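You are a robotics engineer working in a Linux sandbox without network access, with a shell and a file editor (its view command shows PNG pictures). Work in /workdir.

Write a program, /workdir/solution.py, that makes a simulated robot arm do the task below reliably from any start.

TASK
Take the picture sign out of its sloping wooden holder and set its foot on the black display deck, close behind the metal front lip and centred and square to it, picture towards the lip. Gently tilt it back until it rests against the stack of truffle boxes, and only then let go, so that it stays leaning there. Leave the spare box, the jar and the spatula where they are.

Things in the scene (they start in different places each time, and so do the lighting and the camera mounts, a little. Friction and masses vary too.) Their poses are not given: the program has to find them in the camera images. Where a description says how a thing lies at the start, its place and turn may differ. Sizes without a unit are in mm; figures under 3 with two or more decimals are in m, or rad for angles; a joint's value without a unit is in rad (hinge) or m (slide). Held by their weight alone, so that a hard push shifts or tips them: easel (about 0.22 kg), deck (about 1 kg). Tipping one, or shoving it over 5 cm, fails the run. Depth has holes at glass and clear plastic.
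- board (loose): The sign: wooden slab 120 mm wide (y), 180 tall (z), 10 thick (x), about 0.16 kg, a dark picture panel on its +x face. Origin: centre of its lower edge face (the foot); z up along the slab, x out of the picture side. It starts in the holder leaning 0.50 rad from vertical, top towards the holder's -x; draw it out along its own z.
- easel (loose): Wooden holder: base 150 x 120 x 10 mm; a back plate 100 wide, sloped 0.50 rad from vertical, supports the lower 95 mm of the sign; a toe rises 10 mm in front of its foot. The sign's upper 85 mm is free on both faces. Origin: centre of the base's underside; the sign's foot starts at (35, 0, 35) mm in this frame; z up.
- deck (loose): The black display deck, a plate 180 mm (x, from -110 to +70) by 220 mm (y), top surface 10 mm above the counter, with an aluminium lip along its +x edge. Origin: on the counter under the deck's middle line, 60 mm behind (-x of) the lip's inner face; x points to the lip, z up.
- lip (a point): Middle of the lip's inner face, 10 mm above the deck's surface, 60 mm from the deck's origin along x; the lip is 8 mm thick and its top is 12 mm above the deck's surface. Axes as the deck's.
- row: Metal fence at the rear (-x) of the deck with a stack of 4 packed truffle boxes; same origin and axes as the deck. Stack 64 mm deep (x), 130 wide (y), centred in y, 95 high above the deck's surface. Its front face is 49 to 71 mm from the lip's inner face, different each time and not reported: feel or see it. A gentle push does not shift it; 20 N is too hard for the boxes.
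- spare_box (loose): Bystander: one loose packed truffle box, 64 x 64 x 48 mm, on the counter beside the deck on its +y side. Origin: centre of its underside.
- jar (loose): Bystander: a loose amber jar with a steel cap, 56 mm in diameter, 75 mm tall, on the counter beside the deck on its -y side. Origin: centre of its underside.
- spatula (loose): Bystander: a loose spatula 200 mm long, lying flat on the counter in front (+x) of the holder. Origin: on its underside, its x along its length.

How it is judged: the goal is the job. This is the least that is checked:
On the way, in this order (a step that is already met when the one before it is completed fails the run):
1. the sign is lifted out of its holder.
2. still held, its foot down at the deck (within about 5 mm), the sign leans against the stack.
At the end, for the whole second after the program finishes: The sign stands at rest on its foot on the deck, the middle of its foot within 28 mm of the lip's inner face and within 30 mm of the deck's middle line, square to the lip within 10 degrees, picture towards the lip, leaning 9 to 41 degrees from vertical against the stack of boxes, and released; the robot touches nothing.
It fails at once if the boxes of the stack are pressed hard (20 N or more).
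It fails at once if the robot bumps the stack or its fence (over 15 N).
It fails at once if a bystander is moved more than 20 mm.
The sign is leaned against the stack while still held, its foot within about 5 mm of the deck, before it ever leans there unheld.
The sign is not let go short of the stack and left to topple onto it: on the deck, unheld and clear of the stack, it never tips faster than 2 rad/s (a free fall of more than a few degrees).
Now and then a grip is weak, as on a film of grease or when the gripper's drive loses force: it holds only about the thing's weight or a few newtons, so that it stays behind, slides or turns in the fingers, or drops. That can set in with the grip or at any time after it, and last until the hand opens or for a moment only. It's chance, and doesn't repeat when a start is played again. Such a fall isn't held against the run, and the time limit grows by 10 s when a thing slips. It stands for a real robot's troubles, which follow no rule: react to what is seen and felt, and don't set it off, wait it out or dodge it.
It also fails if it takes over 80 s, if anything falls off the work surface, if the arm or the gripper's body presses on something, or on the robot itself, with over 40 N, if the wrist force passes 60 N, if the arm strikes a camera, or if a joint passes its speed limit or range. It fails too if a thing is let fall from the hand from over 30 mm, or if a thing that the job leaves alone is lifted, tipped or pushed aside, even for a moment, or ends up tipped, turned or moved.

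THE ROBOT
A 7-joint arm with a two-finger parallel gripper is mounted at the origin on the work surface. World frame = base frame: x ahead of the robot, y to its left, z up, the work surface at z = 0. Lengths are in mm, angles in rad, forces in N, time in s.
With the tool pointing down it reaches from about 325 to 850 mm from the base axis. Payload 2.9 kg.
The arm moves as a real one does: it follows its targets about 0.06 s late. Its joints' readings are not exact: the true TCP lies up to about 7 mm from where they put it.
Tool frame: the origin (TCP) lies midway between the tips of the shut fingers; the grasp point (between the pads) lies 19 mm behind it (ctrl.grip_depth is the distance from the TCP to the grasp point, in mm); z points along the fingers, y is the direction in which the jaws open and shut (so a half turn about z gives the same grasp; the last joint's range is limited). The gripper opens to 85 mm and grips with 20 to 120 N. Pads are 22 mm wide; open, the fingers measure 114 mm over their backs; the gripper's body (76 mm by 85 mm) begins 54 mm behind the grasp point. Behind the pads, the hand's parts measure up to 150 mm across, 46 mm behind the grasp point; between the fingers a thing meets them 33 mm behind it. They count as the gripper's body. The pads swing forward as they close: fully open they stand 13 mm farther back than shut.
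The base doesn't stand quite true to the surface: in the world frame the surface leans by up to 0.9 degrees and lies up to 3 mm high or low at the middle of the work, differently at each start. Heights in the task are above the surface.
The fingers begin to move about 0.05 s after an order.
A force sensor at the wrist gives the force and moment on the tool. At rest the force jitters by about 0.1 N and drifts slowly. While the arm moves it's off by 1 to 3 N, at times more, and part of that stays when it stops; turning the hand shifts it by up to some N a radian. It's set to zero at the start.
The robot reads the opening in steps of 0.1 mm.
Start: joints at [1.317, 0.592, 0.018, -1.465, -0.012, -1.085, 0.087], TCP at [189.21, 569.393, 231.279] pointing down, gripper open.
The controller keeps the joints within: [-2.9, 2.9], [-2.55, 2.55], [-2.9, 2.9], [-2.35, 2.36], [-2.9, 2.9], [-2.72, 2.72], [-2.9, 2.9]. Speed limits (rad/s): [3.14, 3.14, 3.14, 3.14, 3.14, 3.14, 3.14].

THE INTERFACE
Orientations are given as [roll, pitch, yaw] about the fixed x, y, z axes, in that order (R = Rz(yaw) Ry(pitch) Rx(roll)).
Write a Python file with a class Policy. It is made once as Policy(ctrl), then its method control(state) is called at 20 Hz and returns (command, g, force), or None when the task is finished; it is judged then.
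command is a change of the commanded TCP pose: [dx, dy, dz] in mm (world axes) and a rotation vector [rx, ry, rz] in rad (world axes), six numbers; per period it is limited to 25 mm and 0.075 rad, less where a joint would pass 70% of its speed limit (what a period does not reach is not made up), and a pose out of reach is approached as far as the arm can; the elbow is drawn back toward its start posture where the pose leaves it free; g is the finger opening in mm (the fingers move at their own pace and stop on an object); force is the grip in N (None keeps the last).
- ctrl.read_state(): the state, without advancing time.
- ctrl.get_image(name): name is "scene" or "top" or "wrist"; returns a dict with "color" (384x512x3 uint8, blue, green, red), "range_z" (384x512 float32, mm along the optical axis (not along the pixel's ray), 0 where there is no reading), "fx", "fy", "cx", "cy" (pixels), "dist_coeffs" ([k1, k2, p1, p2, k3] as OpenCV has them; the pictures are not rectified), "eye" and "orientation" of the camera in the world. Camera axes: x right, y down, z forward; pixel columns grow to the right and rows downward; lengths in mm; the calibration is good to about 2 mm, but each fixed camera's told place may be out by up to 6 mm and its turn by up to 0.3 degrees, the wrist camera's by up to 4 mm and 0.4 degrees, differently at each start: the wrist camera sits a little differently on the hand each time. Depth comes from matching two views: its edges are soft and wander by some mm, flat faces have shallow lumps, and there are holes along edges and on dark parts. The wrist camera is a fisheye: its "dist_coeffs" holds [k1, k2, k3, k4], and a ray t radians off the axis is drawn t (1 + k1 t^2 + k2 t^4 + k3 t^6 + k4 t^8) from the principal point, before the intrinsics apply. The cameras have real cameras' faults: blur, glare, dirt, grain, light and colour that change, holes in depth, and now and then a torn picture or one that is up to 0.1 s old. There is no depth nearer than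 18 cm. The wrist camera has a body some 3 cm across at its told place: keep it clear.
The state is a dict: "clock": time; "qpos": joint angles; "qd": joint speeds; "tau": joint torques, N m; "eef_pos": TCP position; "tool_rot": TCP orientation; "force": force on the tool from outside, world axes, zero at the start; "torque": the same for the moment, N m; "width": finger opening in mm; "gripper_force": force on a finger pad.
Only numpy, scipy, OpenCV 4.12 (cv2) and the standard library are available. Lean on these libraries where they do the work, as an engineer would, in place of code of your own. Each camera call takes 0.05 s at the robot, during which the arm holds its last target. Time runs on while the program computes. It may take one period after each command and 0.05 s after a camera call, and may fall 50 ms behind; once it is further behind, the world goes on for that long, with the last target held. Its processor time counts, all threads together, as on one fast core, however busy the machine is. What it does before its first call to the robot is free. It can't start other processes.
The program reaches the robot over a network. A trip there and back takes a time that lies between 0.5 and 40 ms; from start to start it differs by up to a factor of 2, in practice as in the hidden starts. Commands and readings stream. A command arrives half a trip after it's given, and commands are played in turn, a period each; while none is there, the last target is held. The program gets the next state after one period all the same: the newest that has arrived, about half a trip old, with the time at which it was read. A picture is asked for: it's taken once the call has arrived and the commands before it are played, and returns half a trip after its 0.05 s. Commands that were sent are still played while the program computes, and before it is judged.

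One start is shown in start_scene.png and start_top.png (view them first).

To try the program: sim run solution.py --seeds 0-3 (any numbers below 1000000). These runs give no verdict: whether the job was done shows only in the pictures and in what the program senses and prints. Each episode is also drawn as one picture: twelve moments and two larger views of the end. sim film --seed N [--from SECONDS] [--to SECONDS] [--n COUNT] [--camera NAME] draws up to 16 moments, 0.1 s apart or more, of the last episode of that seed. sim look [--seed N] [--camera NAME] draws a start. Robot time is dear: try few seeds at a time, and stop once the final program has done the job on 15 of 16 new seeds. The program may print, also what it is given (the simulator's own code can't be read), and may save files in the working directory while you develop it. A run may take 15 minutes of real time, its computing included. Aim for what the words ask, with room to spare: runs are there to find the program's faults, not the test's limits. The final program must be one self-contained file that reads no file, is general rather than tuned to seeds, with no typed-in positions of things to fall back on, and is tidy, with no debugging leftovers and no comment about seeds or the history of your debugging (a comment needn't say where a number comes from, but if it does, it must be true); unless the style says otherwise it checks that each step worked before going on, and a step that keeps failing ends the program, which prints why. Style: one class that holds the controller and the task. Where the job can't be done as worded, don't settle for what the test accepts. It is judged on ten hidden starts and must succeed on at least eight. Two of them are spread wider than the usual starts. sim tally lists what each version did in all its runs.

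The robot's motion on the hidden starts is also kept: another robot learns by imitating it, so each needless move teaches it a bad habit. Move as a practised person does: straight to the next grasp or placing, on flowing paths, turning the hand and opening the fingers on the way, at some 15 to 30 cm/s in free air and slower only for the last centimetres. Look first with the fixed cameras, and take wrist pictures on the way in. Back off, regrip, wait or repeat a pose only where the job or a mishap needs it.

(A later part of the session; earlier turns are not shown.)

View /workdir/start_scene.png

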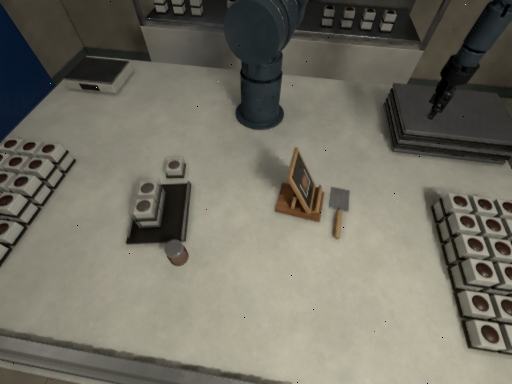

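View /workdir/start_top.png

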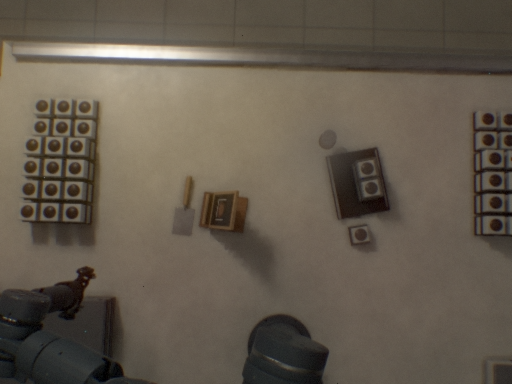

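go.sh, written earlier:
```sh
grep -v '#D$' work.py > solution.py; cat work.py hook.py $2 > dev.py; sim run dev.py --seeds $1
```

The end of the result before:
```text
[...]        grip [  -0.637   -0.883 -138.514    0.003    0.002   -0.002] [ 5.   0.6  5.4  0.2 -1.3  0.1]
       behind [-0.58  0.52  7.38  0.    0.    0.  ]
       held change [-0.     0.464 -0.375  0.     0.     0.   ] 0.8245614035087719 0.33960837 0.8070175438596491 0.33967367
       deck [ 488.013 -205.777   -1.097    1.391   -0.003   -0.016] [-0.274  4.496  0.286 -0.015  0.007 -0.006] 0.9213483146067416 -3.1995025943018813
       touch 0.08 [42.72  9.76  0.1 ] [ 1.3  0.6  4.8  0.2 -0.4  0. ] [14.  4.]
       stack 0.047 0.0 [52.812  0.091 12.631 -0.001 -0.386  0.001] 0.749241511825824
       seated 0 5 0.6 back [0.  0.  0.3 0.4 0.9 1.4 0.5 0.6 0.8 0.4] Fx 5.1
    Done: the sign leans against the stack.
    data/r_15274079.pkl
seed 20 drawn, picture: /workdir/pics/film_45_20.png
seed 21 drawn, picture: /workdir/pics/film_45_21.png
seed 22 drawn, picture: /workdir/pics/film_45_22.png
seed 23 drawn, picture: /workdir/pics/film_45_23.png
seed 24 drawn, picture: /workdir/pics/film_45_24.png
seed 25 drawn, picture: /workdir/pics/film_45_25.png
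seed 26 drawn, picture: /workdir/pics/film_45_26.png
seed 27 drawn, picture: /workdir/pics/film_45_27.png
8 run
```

```bash
cd /workdir && cat go.sh && wc work.py solution.py && cat -n work.py | sed -n 1,420p
```

```bash
cd /workdir && cat -n work.py | sed -n '421,$p'
```

```text
grep -v '#D$' work.py > solution.py; cat work.py hook.py $2 > dev.py; sim run dev.py --seeds $1
  748  4876 39930 work.py
  739  4786 38772 solution.py
 1487  9662 78702 total
     1	"""Take the sign out of its holder and lean it against the stack on the display deck.
     2	
     3	Lengths are in mm, angles in rad. A pose is [x, y, z, yaw, pitch, roll]; its axes are
     4	those of the sign (x out of the picture, z up the slab). A hand pose is the TCP's place
     5	together with the axes of a sign held squarely by its top edge.
     6	"""
     7	import collections
     8	import itertools
     9	
    10	import cv2
    11	import numpy as np
    12	from scipy.optimize import least_squares
    13	from scipy.spatial.transform import Rotation
    14	
    15	DT = 0.05
    16	TOOL_AXES = np.array([[0, -1, 0], [-1, 0, 0], [0, 0, -1.0]])  # in hand-pose axes
    17	
    18	START_TCP = np.array([189.21, 569.393, 231.279])  # the controller's first target
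    19	
    20	# The things, as opposite corners of boxes in their own frames.
    21	SIGN = np.array([[-5, -60, 0], [5, 60, 180.0]])
    22	PLATE = np.array([[-110, -110, 0], [70, 110, 10.0]])
    23	LIP = np.array([[60, -110, 10], [68, 110, 22.0]])
    24	FENCE = np.array([[-100.5, -102, 10], [-93, 102, 30.0]])  # as the wrist camera shows it
    25	STACK = np.array([[-64, -65, 10], [0, 65, 105.0]])  # with its front face at x = 0
    26	STACK_PLAY = 11.0  # how far its front face may be from there
    27	HAND = np.array([[-75, -22, 0], [75, 22, 140.0]])
    28	HOLDER_LEAN = 0.50
    29	HOLDER_FOOT_HEIGHT = 35.0
    30	
    31	GRIP_HEIGHT = 140.0  # TCP above the sign's foot
    32	LOOK_HEIGHT = 205.0  # the same, for the wrist picture on the way in
    33	GRIP_FORCE = 21.0  # ample for the sign, which yields in the pads before a knock gets hard
    34	FIRM_GRIP_FORCE = 60.0  # once the grip is felt to fade
    35	APPROACH_OPENING = 56.0
    36	RELEASE_OPENING = 30.0
    37	
    38	CARRY_HEIGHT = 165.0  # foot above the counter: clears the holder and the stack
    39	CARRY_LEAN = 0.12
    40	DESCENT_GAP = 8.0  # between foot and lip, on the way down past the lip
    41	FINAL_GAP = 3.0  # a released foot skids forward, so it is left almost at the lip
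    42	PIVOT_CLEARANCE = 0.6  # keeps the deck's friction out of the feel for the stack
    43	TOUCH_FORCE = 2.5  # N along the slab: the foot is on the deck
    44	DECK_STIFFNESS = 20.0  # N/mm, between hand and deck through the sign
    45	LEAN_MOMENT = 0.35  # N m at the wrist: about 1.5 N from the stack
    46	FIRM_MOMENT = 1.2  # no more than this is wanted
    47	
    48	SPEED = 290.0
    49	ACCELERATION = 650.0
    50	TURN_RADIUS = 270.0  # a turn of 1 rad is timed like a path of this length
    51	NEAREST_REACH = 380.0  # paths bend round the base at this distance
    52	ATTEMPTS = 5
    53	
    54	
    55	class Policy:
    56	    def __init__(self, ctrl):
    57	        cv2.setNumThreads(1)
    58	        self.ctrl = ctrl
    59	        self.state = None
    60	        self.loads = collections.deque(maxlen=10)  # recent force and moment, hand-pose axes
    61	        self.target = None  # the commanded hand pose
    62	        self.speed = 0.0
    63	        self.wanted = collections.deque(maxlen=3)  # the latest poses asked of servo()
    64	        self.trim = np.zeros(6)  # what servo() adds to them
    65	        self.opening = APPROACH_OPENING
    66	        self.grip_force = GRIP_FORCE
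    67	        self.rays = {}  # each camera's pixel directions
    68	        self.mount_shift = np.zeros(3)  # wrist camera: true less told place, camera axes
    69	        self.hand_from_camera = None  # the hand pose in the wrist camera's told frame
    70	        self.counter = None  # the counter's plane, as last seen
    71	        self.sign = None  # the sign's pose while it stands free
    72	        self.held = None  # the sign's pose in the hand while it is gripped
    73	        self.deck = None
    74	        self.face = None  # (nearest, farthest) x of the stack's front face on the deck
    75	        self.doubt = 0.0  # how much lower than that its foot may hang
    76	        self.free_load = None  # force and moment with the held sign touching nothing
    77	        self.trouble = None
    78	        self.script = self.task()
    79	
    80	    def control(self, state):
    81	        self.state = state
    82	        self.loads.append((np.array([state["force"], state["torque"]]) @ self.axes(self.hand())).ravel())
    83	        if self.held is not None and self.holding() and state["gripper_force"] < GRIP_FORCE / 2:
    84	            self.grip_force = FIRM_GRIP_FORCE
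    85	        try:
    86	            return next(self.script, None)
    87	        except RuntimeError as failure:
    88	            print(f"Stopped: {failure}")
    89	            return None
    90	
    91	    # ------------------------------------------------------------------ geometry
    92	
    93	    @staticmethod
    94	    def axes(pose):
    95	        return Rotation.from_euler("ZYX", pose[..., 3:6]).as_matrix()
    96	
    97	    @staticmethod
    98	    def pose(place, axes):
    99	        angles = Rotation.from_matrix(axes).as_euler("ZYX")
   100	        angles[0] = (angles[0] + np.pi / 2) % (2 * np.pi) - np.pi / 2  # no wrap near the work
   101	        return np.r_[place, angles]
   102	
   103	    def shifted(self, pose, offset):
   104	        """The pose moved by an offset in its own axes."""
   105	        return np.r_[pose[:3] + self.axes(pose) @ offset, pose[3:]]
   106	
   107	    def compose(self, pose, local):
   108	        return self.pose(self.shifted(pose, local[:3])[:3], self.axes(pose) @ self.axes(local))
   109	
   110	    def inverse(self, pose):
   111	        return self.pose(-pose[:3] @ self.axes(pose), self.axes(pose).T)
   112	
   113	    def relative(self, frame, pose):
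   114	        """The pose in another frame."""
   115	        return self.compose(self.inverse(frame), pose)
   116	
   117	    def on_counter(self, plane, x, y, height, yaw, lean=0.0):
   118	        """Pose of a thing at a height above the counter, z = plane . (x, y, 1)."""
   119	        slope = Rotation.from_rotvec([plane[1], -plane[0], 0])
   120	        axes = (slope * Rotation.from_euler("ZY", [yaw, -lean])).as_matrix()
   121	        return self.pose([x, y, plane @ [x, y, 1] + height], axes)
   122	
   123	    def resting(self, pose, plane):
   124	        """The pose of a thing on the counter, carried over to a new sight of the counter."""
   125	        old, new = (self.on_counter(p, *pose[:2], 0, 0) for p in (self.counter, plane))
   126	        return self.compose(new, self.relative(old, pose))
   127	
   128	    def hand(self):
   129	        """The measured hand pose."""
   130	        tool = Rotation.from_euler("xyz", self.state["tool_rot"]).as_matrix()
   131	        return self.pose(self.state["eef_pos"], tool @ TOOL_AXES.T)
   132	
   133	    # ------------------------------------------------------------------ cameras
   134	
   135	    def look(self, name):
   136	        """A picture, with its camera model, its points and the counter's plane."""
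   137	        stride = 4 if name == "wrist" else 1
   138	        for _ in range(3):
   139	            view = dict(self.ctrl.get_image(name))
   140	            view["axes"] = Rotation.from_euler("xyz", view["orientation"]).as_matrix()
   141	            if name == "wrist":
   142	                view["eye"] = view["eye"] + view["axes"] @ self.mount_shift
   143	            if name not in self.rays:
   144	                self.rays[name] = self.pixel_rays(view, stride)
   145	            rays, depth = self.rays[name], view["range_z"][::stride, ::stride]
   146	            valid = (depth > 0) & np.isfinite(rays[..., 0])
   147	            view["points"] = (rays[valid] * depth[valid, None]) @ view["axes"].T + view["eye"]
   148	            view["plane"] = self.counter_plane(view["points"])
   149	            if view["plane"] is not None:
   150	                break
   151	        else:
   152	            raise RuntimeError(f"the {name} camera doesn't see the counter")
   153	        # Brightness and warmth of colour, as logarithms, so that exposure drops out.
   154	        blue, green, red = cv2.split(cv2.GaussianBlur(view["color"], (3, 3), 0).astype("f4") + 14)
   155	        view["tones"] = cv2.merge([np.log(blue + green + red), 1.5 * np.log(red / blue)])
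   156	        return view
   157	
   158	    @staticmethod
   159	    def distort(view, angle):
   160	        """Distance from the principal point, in focal lengths, of a ray at an angle."""
   161	        k = [float(c) for c in view["dist_coeffs"]]
   162	        r, k = (angle, k) if len(k) == 4 else (np.tan(np.minimum(angle, 1.3)), [k[0], k[1], k[4], 0])
   163	        s = r * r
   164	        return r * (1 + s * (k[0] + s * (k[1] + s * (k[2] + s * k[3]))))
   165	
   166	    def pixel_rays(self, view, stride):
   167	        v, u = np.indices(view["range_z"].shape)[:, ::stride, ::stride]
   168	        x, y = (u - view["cx"]) / view["fx"], (v - view["cy"]) / view["fy"]
   169	        radius, angles = np.hypot(x, y), np.linspace(0, 1.15, 400)
   170	        scale = np.interp(radius, self.distort(view, angles), np.tan(angles), right=np.nan)
   171	        scale /= radius + 1e-9
   172	        return np.dstack([x * scale, y * scale, np.ones_like(x)])
   173	
   174	    def project(self, view, points):
   175	        x, y, z = np.moveaxis(((points - view["eye"]) @ view["axes"]).astype("f4"), -1, 0)
   176	        radius = np.hypot(x, y) + 1e-6
   177	        scale = self.distort(view, np.arctan2(radius, z)) / radius
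   178	        pixels = [view["fx"] * x * scale + view["cx"], view["fy"] * y * scale + view["cy"]]
   179	        return np.stack(pixels, -1).astype("f4")
   180	
   181	    @staticmethod
   182	    def counter_plane(points):
   183	        p = points[:: max(1, len(points) // 12000)]
   184	        p = p[(abs(p[:, 2]) < 30) & (p[:, 0] > 150) & (np.hypot(p[:, 0], p[:, 1]) < 900)]
   185	        if len(p) < 200:
   186	            return None
   187	        terms = np.c_[p[:, :2], np.ones(len(p))]
   188	        near = abs(p[:, 2] - np.median(p[:, 2])) < 8
   189	        for _ in range(6):
   190	            plane = np.linalg.lstsq(terms[near], p[near, 2], rcond=None)[0]
   191	            error = abs(p[:, 2] - terms @ plane)
   192	            near = error < 3.5 * np.median(error[near])
   193	        return plane
   194	
   195	    @staticmethod
   196	    def levelled(view):
   197	        """A view's points, with z as height above the counter."""
   198	        p, plane = view["points"], view["plane"]
   199	        return np.c_[p[:, :2], p[:, 2] - p[:, :2] @ plane[:2] - plane[2]]
   200	
   201	    # ------------------------------------------------------------------ edge fitting
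   202	
   203	    def box_edges(self, view, pose, box, outline=False):
   204	        """A box's visible edges, as (start, end, direction out of the box, is on the outline)."""
   205	        eye = (view["eye"] - pose[:3]) @ self.axes(pose)
   206	        edges = []
   207	        for (a, b), i, j in itertools.product([(0, 1), (0, 2), (1, 2)], (0, 1), (0, 1)):
   208	            facing = sum((eye[k] - box[side, k]) * (2 * side - 1) > 0 for k, side in ((a, i), (b, j)))
   209	            if facing == 1 or (facing == 2 and not outline):
   210	                ends, out = box.copy(), np.zeros(3)
   211	                ends[:, a], ends[:, b], out[a], out[b] = box[i, a], box[j, b], 2 * i - 1, 2 * j - 1
   212	                edges.append((ends[0], ends[1], out, facing == 1))
   213	        return edges
   214	
   215	    def hidden(self, view, points, pose, box):
   216	        """Which points lie behind a box, as the camera sees them."""
   217	        axes = self.axes(pose)
   218	        eye = (view["eye"] - pose[:3]) @ axes
   219	        crossings = (box[:, None] - eye) / ((points - view["eye"]) @ axes + 1e-9)
   220	        enter, leave = crossings.min(0).max(1), crossings.max(0).min(1)
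   221	        return (enter < leave) & (enter < 1) & (leave > 0)
   222	
   223	    def align(self, view, pose, edges, ranges, dark=False, screens=(), pivot=np.zeros(6)):
   224	        """Shift a pose until the model's edges lie on the picture's; coarse to fine.
   225	
   226	        ranges maps a coordinate of the shift, in the frame of the pivot (a pose on the thing),
   227	        to the values to try first. Inside its outline the thing is dark, or else the colour of wood.
   228	        screens are (pose, box) pairs that may hide edges. Returns the pose, the share of
   229	        the edges' length that was found, and how sharp they are on average.
   230	        """
   231	        samples, outline = [], []
   232	        for start, end, out, on_outline in edges:
   233	            ends = self.project(view, np.array([start, end]) @ self.axes(pose).T + pose[:3])
   234	            count = int(np.clip(np.linalg.norm(ends[1] - ends[0]) / 4, 1, 25) + 1)
   235	            along = (end - start) / np.linalg.norm(end - start)
   236	            for share in (np.arange(count) + 0.5) / count:
   237	                point = start + share * (end - start)
   238	                samples.append([point, point + along, point + out])
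   239	                outline.append(on_outline)
   240	        samples, outline = np.reshape(samples, (-1, 3, 3)), np.array(outline)
   241	        for screen in screens:
   242	            seen = ~self.hidden(view, samples[:, 0] @ self.axes(pose).T + pose[:3], *screen)
   243	            samples, outline = samples[seen], outline[seen]
   244	        if len(samples) < 6:
   245	            return pose, 0.0, 0.0
   246	        samples, pose = (samples - pivot[:3]) @ self.axes(pivot), self.compose(pose, pivot)
   247	        steps = {k: values[1] - values[0] for k, values in ranges.items()}
   248	        for reach in (2.2, 1.5, 1.0, 1.0):
   249	            axes = self.axes(pose)
   250	            at, ahead, outside = np.moveaxis(self.project(view, samples @ axes.T + pose[:3]), 1, 0)
   251	            normal = (ahead - at)[:, ::-1] * np.float32([1, -1])
   252	            normal *= np.sign(np.sum(normal * (outside - at), 1, keepdims=True) + 1e-9)
   253	            normal *= reach / (np.linalg.norm(normal, axis=1, keepdims=True) + 1e-9)
   254	            shifts = np.stack(np.meshgrid(*[ranges.get(k, [0.0]) for k in range(6)]), -1).reshape(-1, 6)
   255	            local = samples[:, 0] @ self.axes(shifts).transpose(0, 2, 1) + shifts[:, None, :3]
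   256	            pixels = self.project(view, local @ axes.T + pose[:3])
   257	            outer, inner = (cv2.remap(view["tones"], pixels + side, None, cv2.INTER_LINEAR,
   258	                                      borderMode=cv2.BORDER_REPLICATE) for side in (normal, -normal))
   259	            brighter, warmer = np.moveaxis(outer - inner, -1, 0)
   260	            if dark:
   261	                contrast = np.maximum(brighter, 0)
   262	            else:
   263	                contrast = np.where(outline, np.maximum(-warmer, 0), abs(warmer) / 4) + abs(brighter) / 4
   264	            sharpness = np.mean(contrast / (contrast + 0.35), 1)
   265	            best = sharpness.argmax()
   266	            pose = self.compose(pose, shifts[best])
   267	            steps = {k: s / 2 for k, s in steps.items()}
   268	            ranges = {k: s * np.arange(-2, 3) for k, s in steps.items()}
   269	        return self.compose(pose, self.inverse(pivot)), np.mean(contrast[best] > 0.07), sharpness[best]
   270	
   271	    # ------------------------------------------------------------------ finding things
   272	
   273	    def find_sign(self, views):
   274	        """The sign from depth: a sloping slab of its size, in the holder or on the deck."""
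   275	        p = np.vstack([q[(q[:, 2] > 120) & (q[:, 2] < 215)] for q in map(self.levelled, views)])
   276	        p = p[(p[:, 0] > 150) & (abs(np.hypot(p[:, 0], p[:, 1]) - 600) < 350)]
   277	        row, column = ((p[:, :2] + [0, 1000]) / 10).astype(int).T
   278	        grid = np.zeros((100, 200), "u1")
   279	        grid[row, column] = 1
   280	        count, labels = cv2.connectedComponents(cv2.dilate(grid, np.ones((2, 2), "u1")))
   281	        clusters = [p[labels[row, column] == label] for label in range(1, count)]
   282	        slabs = (self.fit_slab(q) for q in sorted(clusters, key=len, reverse=True) if len(q) > 60)
   283	        return next((slab for slab in slabs if slab is not None), None)
   284	
   285	    def fit_slab(self, points):
   286	        """The sign's pose if these levelled points are its upper part, else None."""
   287	        middle = points.mean(0)
   288	        q = points - middle
   289	        on_deck = self.deck is not None and np.hypot(*(middle - self.deck[:3])[:2]) < 110
   290	        foot_height = PLATE[1, 2] + 2.5 if on_deck else HOLDER_FOOT_HEIGHT
   291	        drift = q[:, 2] @ q[:, :2] / (q[:, 2] @ q[:, 2])
   292	        front = np.linalg.eigh(np.cov((q[:, :2] - np.outer(q[:, 2], drift)).T))[1][:, 0]
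   293	        front *= -np.sign(front @ drift)
   294	
   295	        def slab_axes(x):
   296	            return Rotation.from_euler("ZY", [x[1], -x[2] if on_deck else -HOLDER_LEAN]).as_matrix()
   297	
   298	        guess = [0, np.arctan2(front[1], front[0])] + [HOLDER_LEAN] * int(on_deck)
   299	        fit = least_squares(lambda x: q @ slab_axes(x)[:, 0] - x[0], guess, loss="cauchy", f_scale=3)
   300	        axes, on_face = slab_axes(fit.x), abs(fit.fun) < 8
   301	        if on_face.mean() < 0.65:
   302	            return None
   303	        sides = np.percentile(q[on_face] @ axes[:, 1], [2, 98])
   304	        centre = middle + axes @ [fit.x[0] - SIGN[1, 0], sides.mean(), 0]
   305	        foot = centre - axes[:, 2] * (centre[2] - foot_height) / axes[2, 2]
   306	        length = np.percentile((points[on_face] - foot) @ axes[:, 2], 98)
   307	        if abs(np.ptp(sides) - 113) > 25 or abs(length - 178) > 18:
   308	            return None
   309	        return self.on_counter(self.counter, *foot, fit.x[1], np.arcsin(axes[2, 0]))
   310	
   311	    def find_deck(self, views, sign):
   312	        """The deck: a dark rectangle in the pictures mapped onto the counter."""
   313	        cell = 5.0
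   314	        x, y = np.meshgrid(np.arange(50, 1020, cell), np.arange(-740, 740, cell), indexing="ij")
   315	        darkness = 0
   316	        for view in views:
   317	            z = np.dstack([x, y, np.ones_like(x)]) @ view["plane"] + PLATE[1, 2]
   318	            grey = cv2.GaussianBlur(cv2.cvtColor(view["color"], cv2.COLOR_BGR2GRAY), (3, 3), 0)
   319	            grey = cv2.remap(grey, self.project(view, np.dstack([x, y, z])), None,
   320	                             cv2.INTER_LINEAR, borderMode=cv2.BORDER_REPLICATE)
   321	            counter = cv2.morphologyEx(cv2.medianBlur(grey, 5), cv2.MORPH_CLOSE, np.ones((55, 55), "u1"))
   322	            darkness = darkness + np.clip(1 - grey / (counter + 1.0), 0, 0.6).astype("f4")
   323	        u, v = np.mgrid[-33:34, -33:34] * cell
   324	        x, y = x[33:-33, 33:-33], y[33:-33, 33:-33]
   325	        free = (np.hypot(x - sign[0], y - sign[1]) > 130) & (abs(np.hypot(x, y) - 590) < 280)
   326	        matches = []
   327	        for yaw in sign[3] + np.radians(np.arange(-90, 90, 6)):
   328	            a, b = abs(u * np.cos(yaw) + v * np.sin(yaw)), abs(v * np.cos(yaw) - u * np.sin(yaw))
   329	            beyond = np.maximum(a - 90, b - 110)
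   330	            rim, around = (beyond < -5) & ((a > 55) | (b > 75)), abs(beyond - 15) < 10
   331	            pattern = (rim / rim.sum() - around / around.sum()).astype("f4")
   332	            score = cv2.matchTemplate(darkness, pattern, cv2.TM_CCORR) * free
   333	            i = score.argmax()
   334	            matches.append((score.flat[i], x.flat[i], y.flat[i], yaw))
   335	        score, x, y, yaw = max(matches)
   336	        if score < 0.3:
   337	            return None
   338	        # The jar's cap marks the deck's -y side.
   339	        p = np.vstack([q[abs(q[:, 2] - 75) < 12] for q in map(self.levelled, views)])
   340	        p = p[np.hypot(*(p[:, :2] - sign[:2]).T) > 120] - [x, y, 0]
   341	        along, across, _ = Rotation.from_euler("z", -yaw).apply(p.reshape(-1, 3)).T
   342	        beside = across[(abs(along) < 130) & (abs(abs(across) - 165) < 55)]
   343	        if np.sum(beside > 0) > 3 * np.sum(beside < 0) + 40:
   344	            yaw += np.pi
   345	        return self.shifted(self.on_counter(self.counter, x, y, 0, yaw), [-PLATE[:, 0].mean(), 0, 0])
   346	
   347	    def calibrate_wrist(self):
   348	        """Find the wrist camera's true place on the hand from the open pads' outlines."""
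   349	        view = self.look("wrist")
   350	        hand, half = self.hand(), self.state["width"] / 2
   351	        self.hand_from_camera = self.relative(self.pose(view["eye"], view["axes"]), hand)
   352	        edges = []
   353	        for side in (-1, 1):
   354	            pad = np.sort([[side * half, -11, 13], [side * (half + 7), 11, 48]], 0)
   355	            edges += [edge for edge in self.box_edges(view, hand, pad, outline=True)
   356	                      if edge[2][0] * side <= 0 and edge[2][2] <= 0]
   357	        tries = np.arange(-5, 5.1, 1.0)
   358	        seen, found, _ = self.align(view, hand, edges, {0: tries, 1: tries}, dark=True)
   359	        if found > 0.5:
   360	            self.mount_shift = (hand[:3] - seen[:3]) @ view["axes"]
   361	
   362	    def fit_standing(self, view):
   363	        """Refine the pose of the standing sign in a wrist picture from above its top edge."""
   364	        sign = self.resting(self.sign, view["plane"])
   365	        tries = np.arange(-18, 19, 2.0)
   366	        return self.align(view, sign, self.box_edges(view, sign, SIGN),
   367	                          {0: tries, 1: tries[::2], 3: np.arange(-5, 6) * 0.03},
   368	                          pivot=np.array([0, 0, SIGN[1, 2], 0, -sign[4], 0]))
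   369	
   370	    def fit_held(self, view):
   371	        """The sign's pose in the hand, where it may have slid or turned; None if not seen."""
   372	        hand = self.hand_in(view)
   373	        sign = self.compose(hand, self.held)
   374	
   375	        def fit(sideways, lengthways, turns):
   376	            return self.align(view, sign, self.box_edges(view, sign, SIGN),
   377	                              {1: sideways, 2: lengthways, 5: turns}, screens=[(hand, HAND)],
   378	                              pivot=np.array([0, 0, self.ctrl.grip_depth - self.held[2], 0, 0, 0]))
   379	
   380	        steps = np.arange(-1, 2.0)
   381	        _, found, sharpness = fit(2 * steps, 3 * steps - 1, 0.012 * steps)
   382	        moved, moved_found, moved_sharpness = fit(
   383	            np.arange(-6, 7, 3.0), np.arange(-36, 13, 3.0), np.arange(-14, 15) * 0.03)
   384	        print('   held change', (self.relative(hand, moved) - self.held).round(3), found, sharpness, moved_found, moved_sharpness)#D
   385	        if moved_sharpness > 1.08 * sharpness and moved_found > 0.5:
   386	            return self.relative(hand, moved)
   387	        return self.held if found > 0.45 else None
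   388	
   389	    def top_edge_seen(self, view, sign):
   390	        """Whether the picture shows wood along the top edge of a sign within some mm of that pose."""
   391	        x, y = np.meshgrid(np.arange(-6, 5, 2.0), np.arange(-45, 16, 3.0), indexing="ij")
   392	        points = np.dstack([x, y, np.full_like(x, SIGN[1, 2])]) @ self.axes(sign).T + sign[:3]
   393	        warmth = cv2.remap(view["tones"], self.project(view, points), None, cv2.INTER_LINEAR)[..., 1]
   394	        print('   warmth', np.percentile(warmth, 30, axis=1).round(2), np.median(view["tones"][40:200, 130:380, 1]))#D
   395	        return np.percentile(warmth, 30, axis=1).max() > np.median(view["tones"][40:200, 130:380, 1]) + 0.15
   396	
   397	    def hand_in(self, view):
   398	        """The hand pose at the moment of a wrist picture."""
   399	        return self.compose(self.pose(view["eye"] - view["axes"] @ self.mount_shift, view["axes"]),
   400	                            self.hand_from_camera)
   401	
   402	    def fit_deck(self, view):
   403	        """Refine the deck's pose in a wrist picture, past the held sign."""
   404	        deck = self.on_counter(view["plane"], *self.deck[:2], 0, self.deck[3])
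   405	        hand, margin = self.hand_in(view), np.array([[-1], [1]])
   406	        screens = [(self.compose(hand, self.held), SIGN + 5 * margin), (hand, HAND),
   407	                   (deck, STACK + margin * [STACK_PLAY, 6, 0])]
   408	        edges = self.box_edges(view, deck, PLATE, outline=True)
   409	        # The metal strips' tops are lighter than the plate; the lip's edge counts double.
   410	        for strip, side in ((LIP, 0), (LIP, 0), (FENCE, 0), (FENCE, 1)):
   411	            start, end = ([strip[side, 0], y, strip[1, 2]] for y in strip[:, 1])
   412	            edges.append((np.array(start), np.array(end), np.array([1 - 2 * side, 0, 0]), True))
   413	        ranges = {0: np.arange(-25, 26, 2.5), 1: np.arange(-20, 21, 4.0), 3: np.arange(-5, 6) * 0.03}
   414	        return self.align(view, deck, edges, ranges, dark=True, screens=screens)
   415	
   416	    def fit_stack(self, view):
   417	        """The nearest and farthest x at which the stack's front face may stand on the deck."""
   418	        edges = [(a, b, -out, True) for a, b, out, _ in self.box_edges(view, self.deck, STACK, outline=True)
   419	                 if out[0] > 0 and not out[1]]
   420	        stack, found, _ = self.align(view, self.deck, edges, {0: np.arange(-15, 16, 1.5)}, dark=True,
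```

```text
   421	                                  screens=[(self.hand_in(view), HAND)])
   422	        x, doubt = (self.relative(self.deck, stack)[0], 5) if found > 0.6 else (0, STACK_PLAY + 5)
   423	        return x + doubt, x - doubt
   424	
   425	    # ------------------------------------------------------------------ moving
   426	
   427	    def command(self, pose):
   428	        """The order that takes the commanded hand pose to a new one, within a period's limits."""
   429	        step = pose - self.target
   430	        step /= max(1, np.linalg.norm(step[:3]) / 20, np.linalg.norm(step[3:]) / 0.065)
   431	        turn = Rotation.from_matrix(self.axes(self.target + step) @ self.axes(self.target).T).as_rotvec()
   432	        self.target, self.speed = self.target + step, np.linalg.norm(step[:3]) / DT
   433	        return np.r_[step[:3], turn], self.opening, self.grip_force
   434	
   435	    def servo(self, pose):
   436	        """The order for a slow, exact move: corrects for joints that stick when they reverse."""
   437	        self.wanted.append(pose)
   438	        due = np.mean(list(self.wanted)[:2], 0)  # what the arm should have reached by now
   439	        limit = np.repeat([2.5, 0.008], 3)
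   440	        error = np.clip(due - self.hand(), -limit, limit)
   441	        self.trim = np.clip(self.trim + 0.16 * error, -3 * limit, 3 * limit)
   442	        return self.command(pose + self.trim + 0.35 * error)
   443	
   444	    def start_servo(self, pose):
   445	        self.wanted.extend([pose] * 3)
   446	        self.trim = np.zeros(6)
   447	
   448	    def path(self, waypoints, rounding=15.0, end_speed=0.0, top_speed=SPEED, slow=(0.0, SPEED)):
   449	        """Poses, one per period, along straight legs with rounded corners.
   450	
   451	        slow is (length, speed): a lower speed limit for the last part of the way.
   452	        """
   453	        weight = np.array([1, 1, 1, TURN_RADIUS, TURN_RADIUS, TURN_RADIUS])
   454	        corners = np.array([self.target, *waypoints])
   455	        t = np.linspace(0, 1, 25)[1:, None]
   456	        poses = [corners[:1]]
   457	        for before, corner, after in zip(corners, corners[1:], corners[2:]):
   458	            enter, leave = (corner + leg * rounding / max(np.linalg.norm(leg[:3]), 2 * rounding)
   459	                            for leg in (before - corner, after - corner))
   460	            poses.append(poses[-1][-1] * (1 - t) + enter * t)
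   461	            poses.append(enter * (1 - t) ** 2 + 2 * corner * t * (1 - t) + leave * t ** 2)
   462	        poses = np.vstack(poses + [poses[-1][-1] * (1 - t) + corners[-1] * t])
   463	        nearest = min(NEAREST_REACH, *np.hypot(*corners[:, :2].T))
   464	        poses[:, :2] *= np.maximum(1, nearest / np.hypot(*poses[:, :2].T))[:, None]
   465	        steps = np.diff(poses, axis=0) * weight
   466	        length = np.r_[0, np.cumsum(np.linalg.norm(steps.reshape(-1, 2, 3), axis=2).max(1) + 1e-6)]
   467	
   468	        def along(distances):
   469	            return np.stack([np.interp(distances, length, column) for column in poses.T], 1)
   470	
   471	        s, ds = np.linspace(0, length[-1], max(int(length[-1] / 4), 4), retstep=True)
   472	        bend = np.linalg.norm(np.diff(along(s)[:, :3], 2, axis=0), axis=1) / ds ** 2
   473	        limit = np.minimum(top_speed, np.sqrt(1.5 * ACCELERATION / (np.r_[0, bend, 0] + 1e-9)))
   474	        limit = np.where(s > s[-1] - slow[0], np.minimum(limit, slow[1]), limit)
   475	        limit[0], limit[-1] = self.speed, end_speed
   476	        speed = np.sqrt(np.min(limit ** 2 + 2 * ACCELERATION * abs(s[:, None] - s), axis=1))
   477	        times = np.r_[0, np.cumsum(2 * ds / (speed[1:] + speed[:-1]))]
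   478	        periods = int(np.ceil(times[-1] / DT))
   479	        return along(np.interp(np.arange(1, periods + 1) * times[-1] / periods, times, s))
   480	
   481	    def follow(self, poses, bump=25.0):
   482	        """Play poses. Stops and returns False at a bump (N) or when the sign leaves the hand."""
   483	        for pose in poses:
   484	            step = pose - self.target
   485	            heading = step[:3] @ self.axes(pose) / (np.linalg.norm(step[:3]) + 1e-6)
   486	            if -self.load_change()[:3] @ heading > bump:
   487	                yield self.command(self.hand())
   488	                self.speed = 0.0
   489	                return self.failed("the hand bumped into something")
   490	            if self.held is not None and not self.holding():
   491	                for share in (0.75, 0.5, 0.25):
   492	                    yield self.command(self.target + share * step)
   493	                return self.lost()
   494	            yield self.command(pose)
   495	        return True
   496	
   497	    def travel(self, way, rounding, bump):
   498	        """A long move that flows into a descent. Makes up for what the arm didn't reach."""
   499	        if not (yield from self.follow(self.path(way, rounding, end_speed=80), bump)):
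   500	            return False
   501	        behind = self.relative(self.target, self.hand())
   502	        print('   behind', behind.round(2))#D
   503	        if np.all(abs(behind) < [12, 12, 40, 0.06, 0.06, 0.06]):
   504	            return True
   505	        for _ in range(6):
   506	            yield self.command(self.target)
   507	        self.target = self.hand()
   508	        return (yield from self.follow(self.path(way[-1:]), bump))
   509	
   510	    def load_change(self):
   511	        """Force and moment now, less what they have been of late."""
   512	        return self.loads[-1] - np.median(self.loads, 0)
   513	
   514	    def holding(self):
   515	        return 7 < self.state["width"] < 16
   516	
   517	    def hand_for(self, sign):
   518	        """The hand pose that puts the held sign at a pose."""
   519	        return self.compose(sign, self.inverse(self.held))
   520	
   521	    def hand_at(self, x, z, lean):
   522	        """The hand pose that puts the rear edge of the sign's foot at x, z on the deck."""
   523	        edge = self.compose(self.deck, np.array([x, 0, z, 0, -lean, 0]))
   524	        return self.hand_for(self.shifted(edge, [SIGN[1, 0], 0, 0]))
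   525	
   526	    def stance(self):
   527	        """Measured x and z, on the deck, of the rear edge of the held sign's foot, and its lean."""
   528	        edge = self.shifted(self.compose(self.hand(), self.held), [SIGN[0, 0], 0, 0])
   529	        return self.relative(self.deck, edge)[[0, 2, 4]] * [1, 1, -1]
   530	
   531	    @staticmethod
   532	    def rear_edge(gap, lean):
   533	        """The x of the foot's rear edge that leaves a gap between the foot and the lip."""
   534	        return LIP[0, 0] - gap - np.ptp(SIGN[:, 0]) * np.cos(lean)
   535	
   536	    def meeting_lean(self, face):
   537	        """The lean at which the sign, its foot at the lip, meets a stack with its face at that x."""
   538	        lean = HOLDER_LEAN
   539	        for _ in range(2):
   540	            lean = np.arctan2(self.rear_edge(FINAL_GAP, lean) - face, np.ptp(STACK[:, 2]))
   541	        return lean
   542	
   543	    # ------------------------------------------------------------------ the task
   544	
   545	    def task(self):
   546	        hand = self.hand()
   547	        # The arm sags a little off its first target, which the commands are added to.
   548	        at_start = np.linalg.norm(hand[:3] - START_TCP) < 10
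   549	        self.target = np.r_[START_TCP, hand[3], 0, 0] if at_start else hand
   550	        self.calibrate_wrist()
   551	        if not self.survey():
   552	            raise RuntimeError("the sign in its holder or the deck can't be found")
   553	        for attempt in range(ATTEMPTS):
   554	            steps = [self.carry, self.set_down, self.lean_back, self.let_go]
   555	            if self.held is None or not self.holding():
   556	                steps = [self.find_again] * (attempt > 0) + [self.grasp] + steps
   557	            for step in steps:
   558	                if not (yield from step()):
   559	                    break
   560	            else:
   561	                print("Done: the sign leans against the stack.")
   562	                return
   563	        raise RuntimeError(f"{ATTEMPTS} attempts failed; in the last, {self.trouble}")
   564	
   565	    def failed(self, trouble):
   566	        self.trouble = trouble
   567	        print(f"At {self.state['clock']:.1f} s {trouble}.")
   568	        return False
   569	
   570	    def lost(self):
   571	        self.held = None
   572	        return self.failed("the sign slipped out of the fingers")
   573	
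   574	    def survey(self):
   575	        """Find the sign, and the first time the deck, with the fixed cameras."""
   576	        for _ in range(3):
   577	            views = [self.look("scene"), self.look("top")]
   578	            if self.deck is None:
   579	                self.counter = np.mean([view["plane"] for view in views], 0)
   580	            self.sign = self.find_sign(views)
   581	            if self.sign is not None and self.deck is None:
   582	                self.deck = self.find_deck(views, self.sign)
   583	            if self.sign is not None and self.deck is not None:
   584	                return True
   585	        return False
   586	
   587	    def find_again(self):
   588	        """After a mishap: open, rise clear of the sign and look where it is."""
   589	        self.held, self.opening, self.grip_force = None, APPROACH_OPENING, GRIP_FORCE
   590	        rise = max(265 - self.target[2], 10) / self.axes(self.target)[2, 2]
   591	        yield from self.follow(self.path([self.shifted(self.target, [0, 0, rise])]))
   592	        if not self.survey():
   593	            aside = self.target + np.r_[-120 * self.target[:2] / np.hypot(*self.target[:2]), 100, 0, 0, 0]
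   594	            aside[:2] *= max(1, 400 / np.hypot(*aside[:2]))
   595	            yield from self.follow(self.path([aside]))
   596	            if not self.survey():
   597	                raise RuntimeError(f"{self.trouble}, and it no longer stands where it can be gripped")
   598	        return True
   599	
   600	    def grasp(self):
   601	        """Come down along the slab and grip its top edge."""
   602	        way = [self.shifted(self.sign, [0, 0, LOOK_HEIGHT + above]) for above in (80, 0)]
   603	        if np.linalg.norm((way[1] - self.target)[:3]) < 90:
   604	            way = way[1:]
   605	        if not (yield from self.travel(way, rounding=70, bump=25)):
   606	            return False
   607	        for _ in range(3):
   608	            view = self.look("wrist")
   609	            sign, found, _ = self.fit_standing(view)
   610	            print('   sign', sign.round(3), (sign - self.sign).round(3), found)#D
   611	            if found > 0.35:
   612	                break
   613	        else:
   614	            return self.failed("the wrist camera didn't see the sign")
   615	        self.sign, self.counter = sign, view["plane"]
   616	
   617	        way = [self.shifted(sign, [0, 0, GRIP_HEIGHT + above]) for above in (38, 0)]
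   618	        poses = self.path(way, top_speed=130, slow=(8, 45))
   619	        for left, pose in zip(range(len(poses), 0, -1), poses):
   620	            self.opening = min(APPROACH_OPENING, 22 + 5 * left)
   621	            if not (yield from self.follow([pose], bump=12)):
   622	                return False
   623	        self.start_servo(way[-1])
   624	        for _ in range(20):
   625	            self.opening = max(self.opening - (4 if self.opening > 14 else 2), 0)
   626	            yield self.servo(way[-1])
   627	            if self.holding() and self.state["gripper_force"] > GRIP_FORCE / 2:
   628	                break
   629	        if not self.holding():
   630	            return self.failed("the fingers closed on nothing")
   631	        # The pads square the sign up in their own plane; the rest follows from where it stood.
   632	        self.held, self.opening, self.doubt = self.relative(self.hand(), sign) * [0, 1, 1, 0, 0, 1], 0, 2.5
   633	        print('   grip', self.relative(self.hand(), self.sign).round(3), self.load_change().round(1))#D
   634	        return True
   635	
   636	    def carry(self):
   637	        """Draw the sign out along its own length, bring it over the deck and look."""
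   638	        sign = self.compose(self.hand(), self.held)
   639	        rise = max(CARRY_HEIGHT - sign[2], 20) / self.axes(sign)[2, 2]
   640	        x = self.rear_edge(DESCENT_GAP, CARRY_LEAN)
   641	        way = [self.shifted(self.hand(), [0.03 * rise, 0, rise]),  # easing off the back plate
   642	               self.hand_at(x, CARRY_HEIGHT, CARRY_LEAN), self.hand_at(x, 90, CARRY_LEAN)]
   643	        if not (yield from self.travel(way, rounding=55, bump=15)):
   644	            return False
   645	        for tries_left in (2, 1, 0):
   646	            view = self.look("wrist")
   647	            held = self.fit_held(view)
   648	            deck, found, _ = self.fit_deck(view)
   649	            level = abs((view["plane"] - self.counter) @ [*deck[:2], 1]) < 8
   650	            print('   deck', deck.round(3), (deck - self.deck).round(3), found, (view["plane"] - self.counter) @ [*deck[:2], 1])#D
   651	            if held is not None and found > 0.5 and (level or not tries_left):
   652	                self.doubt += 6 * (held is not self.held)
   653	                self.held, self.deck, self.counter = held, deck, view["plane"]
   654	                self.face = self.fit_stack(view)
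   655	                return True
   656	        return self.failed("the wrist camera didn't see the held sign and the deck")
   657	
   658	    def set_down(self):
   659	        """Lower the foot behind the lip until the deck is felt."""
   660	        lean = max(self.meeting_lean(self.face[0]) - 0.24, 0.08)
   661	        x, top = self.rear_edge(DESCENT_GAP, lean), PLATE[1, 2]
   662	        z = top + self.doubt
   663	        way = [self.hand_at(x, z + 38, lean), self.hand_at(x, z, lean)]
   664	        poses = self.path(way, rounding=20, end_speed=10, top_speed=130, slow=(16, 50))
   665	        if not (yield from self.follow(poses, bump=7)):
   666	            return False
   667	        while self.load_change()[2] < TOUCH_FORCE:
   668	            if not self.holding():
   669	                return self.lost()
   670	            if z < top - 16:
   671	                return self.failed("the deck wasn't felt")
   672	            z -= 0.35
   673	            yield self.command(self.hand_at(x, z, lean))
   674	        self.free_load = np.median(self.loads, 0)
   675	        # The deck's height is well known, so the touch tells how far the sign reaches from the hand.
   676	        excess = self.stance()[1] + self.load_change()[2] / DECK_STIFFNESS - top
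   677	        self.held = self.shifted(self.held, [0, 0, -excess / np.cos(lean)])
   678	        print('   touch', round(excess, 2), self.stance().round(2), self.load_change().round(1), np.round(self.face, 1))#D
   679	        return True
   680	
   681	    def lean_back(self):
   682	        """Tilt the sign about its foot, which creeps up to the lip, until the stack is felt."""
   683	        earliest = self.meeting_lean(self.face[0])
   684	        latest = self.meeting_lean(min(self.face[1], -STACK_PLAY - 3))
   685	        (x, _, lean), top = self.stance(), PLATE[1, 2]
   686	        pace, width = 0.0, self.state["width"]
   687	        last_x = self.rear_edge(FINAL_GAP, earliest)
   688	        self.start_servo(self.hand_at(x, top + PIVOT_CLEARANCE, lean))
   689	        self.trim[2] = 3.2  # frees the joints, so that the hand stops pushing the foot down
   690	        while lean < latest:
   691	            pace = min(pace + 0.025, 0.075 + 0.4 * max(earliest - lean, 0))
   692	            lean += pace * DT
   693	            x = min(x + 0.25, last_x)
   694	            yield self.servo(self.hand_at(x, top + PIVOT_CLEARANCE, lean))
   695	            if not self.holding():
   696	                return self.lost()
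   697	
   698	            # The loads drift slowly as the hand turns; a contact's come at once. The deck pushes
   699	            # along the slab, the lip turns the hand on, and the stack turns it back.
   700	            self.free_load[2] += np.clip(self.loads[-1][2] - self.free_load[2], -0.04, 0.04)
   701	            self.free_load[4] += np.clip(self.loads[-1][4] - self.free_load[4], 0, 2 * pace * DT)
   702	            along = (self.loads[-1][2] + self.loads[-2][2]) / 2 - self.free_load[2]
   703	            back = self.free_load[4] - self.loads[-1][4]
   704	            on_deck = along > max(1.1, 2.5 * back)
   705	            if on_deck:
   706	                self.trim[2] += 0.04 * max(along - 4, 0)
   707	                top = max(top, self.stance()[1] - 0.2)
   708	            elif back < -0.15 and x > last_x - 2:
   709	                last_x = x - 0.12
   710	            light = min(back, -self.load_change()[4]) > LEAN_MOMENT and not on_deck
   711	            prised = self.state["width"] > width + 1.5  # a weak grip gives way instead
   712	            if lean > earliest and (light or prised or back > FIRM_MOMENT):
   713	                break
   714	            if lean > earliest - 0.12 and back > FIRM_MOMENT and not on_deck:
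   715	                break
   716	        else:
   717	            return self.failed("the stack wasn't felt")
   718	        print('   stack', round(lean - earliest, 3), round(self.rear_edge(FINAL_GAP, earliest) - last_x, 1), self.relative(self.deck, self.compose(self.hand(), self.held)).round(3), self.stance()[1] - top)#D
   719	
   720	        # See that the foot is down, then hold still while the sign rests there.
   721	        for _ in range(20):
   722	            if self.stance()[1] - top + SIGN[1, 0] * np.sin(lean) < 4.3:
   723	                break
   724	            lean -= 0.002 * (self.free_load[4] - self.loads[-1][4] > FIRM_MOMENT)
   725	            yield self.servo(self.hand_at(x, top + PIVOT_CLEARANCE, lean))
   726	        else:
   727	            return self.failed("the foot wouldn't stay on the deck")
   728	        for period in range(6):
   729	            if self.free_load[4] - self.loads[-1][4] > 1.5 * FIRM_MOMENT:
   730	                break
   731	            yield self.command(self.hand() if period == 2 else self.target)
   732	        print('   seated', _, period, round(self.stance()[1] - top, 1), 'back', (self.free_load[4] - np.array(self.loads)[:, 4]).round(1), 'Fx', (np.array(self.loads)[:, 0] - self.free_load[0]).max().round(1))#D
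   733	        return self.holding() or self.lost()
   734	
   735	    def let_go(self):
   736	        """Open, draw the fingers off along the slab, and check that the sign stays."""
   737	        hand = self.hand()
   738	        sign = self.compose(hand, self.held)
   739	        self.held, self.opening = None, RELEASE_OPENING
   740	        for _ in range(20):
   741	            yield self.command(self.target)
   742	            if self.state["width"] > RELEASE_OPENING - 10:
   743	                break
   744	        else:
   745	            raise RuntimeError("the fingers don't open")
   746	        yield from self.follow(self.path([self.shifted(hand, [0, 0, 75])]))
   747	        stays = any(self.top_edge_seen(self.look("wrist"), sign) for _ in range(3))
   748	        return stays or self.failed("the sign didn't stay where it was left")
```

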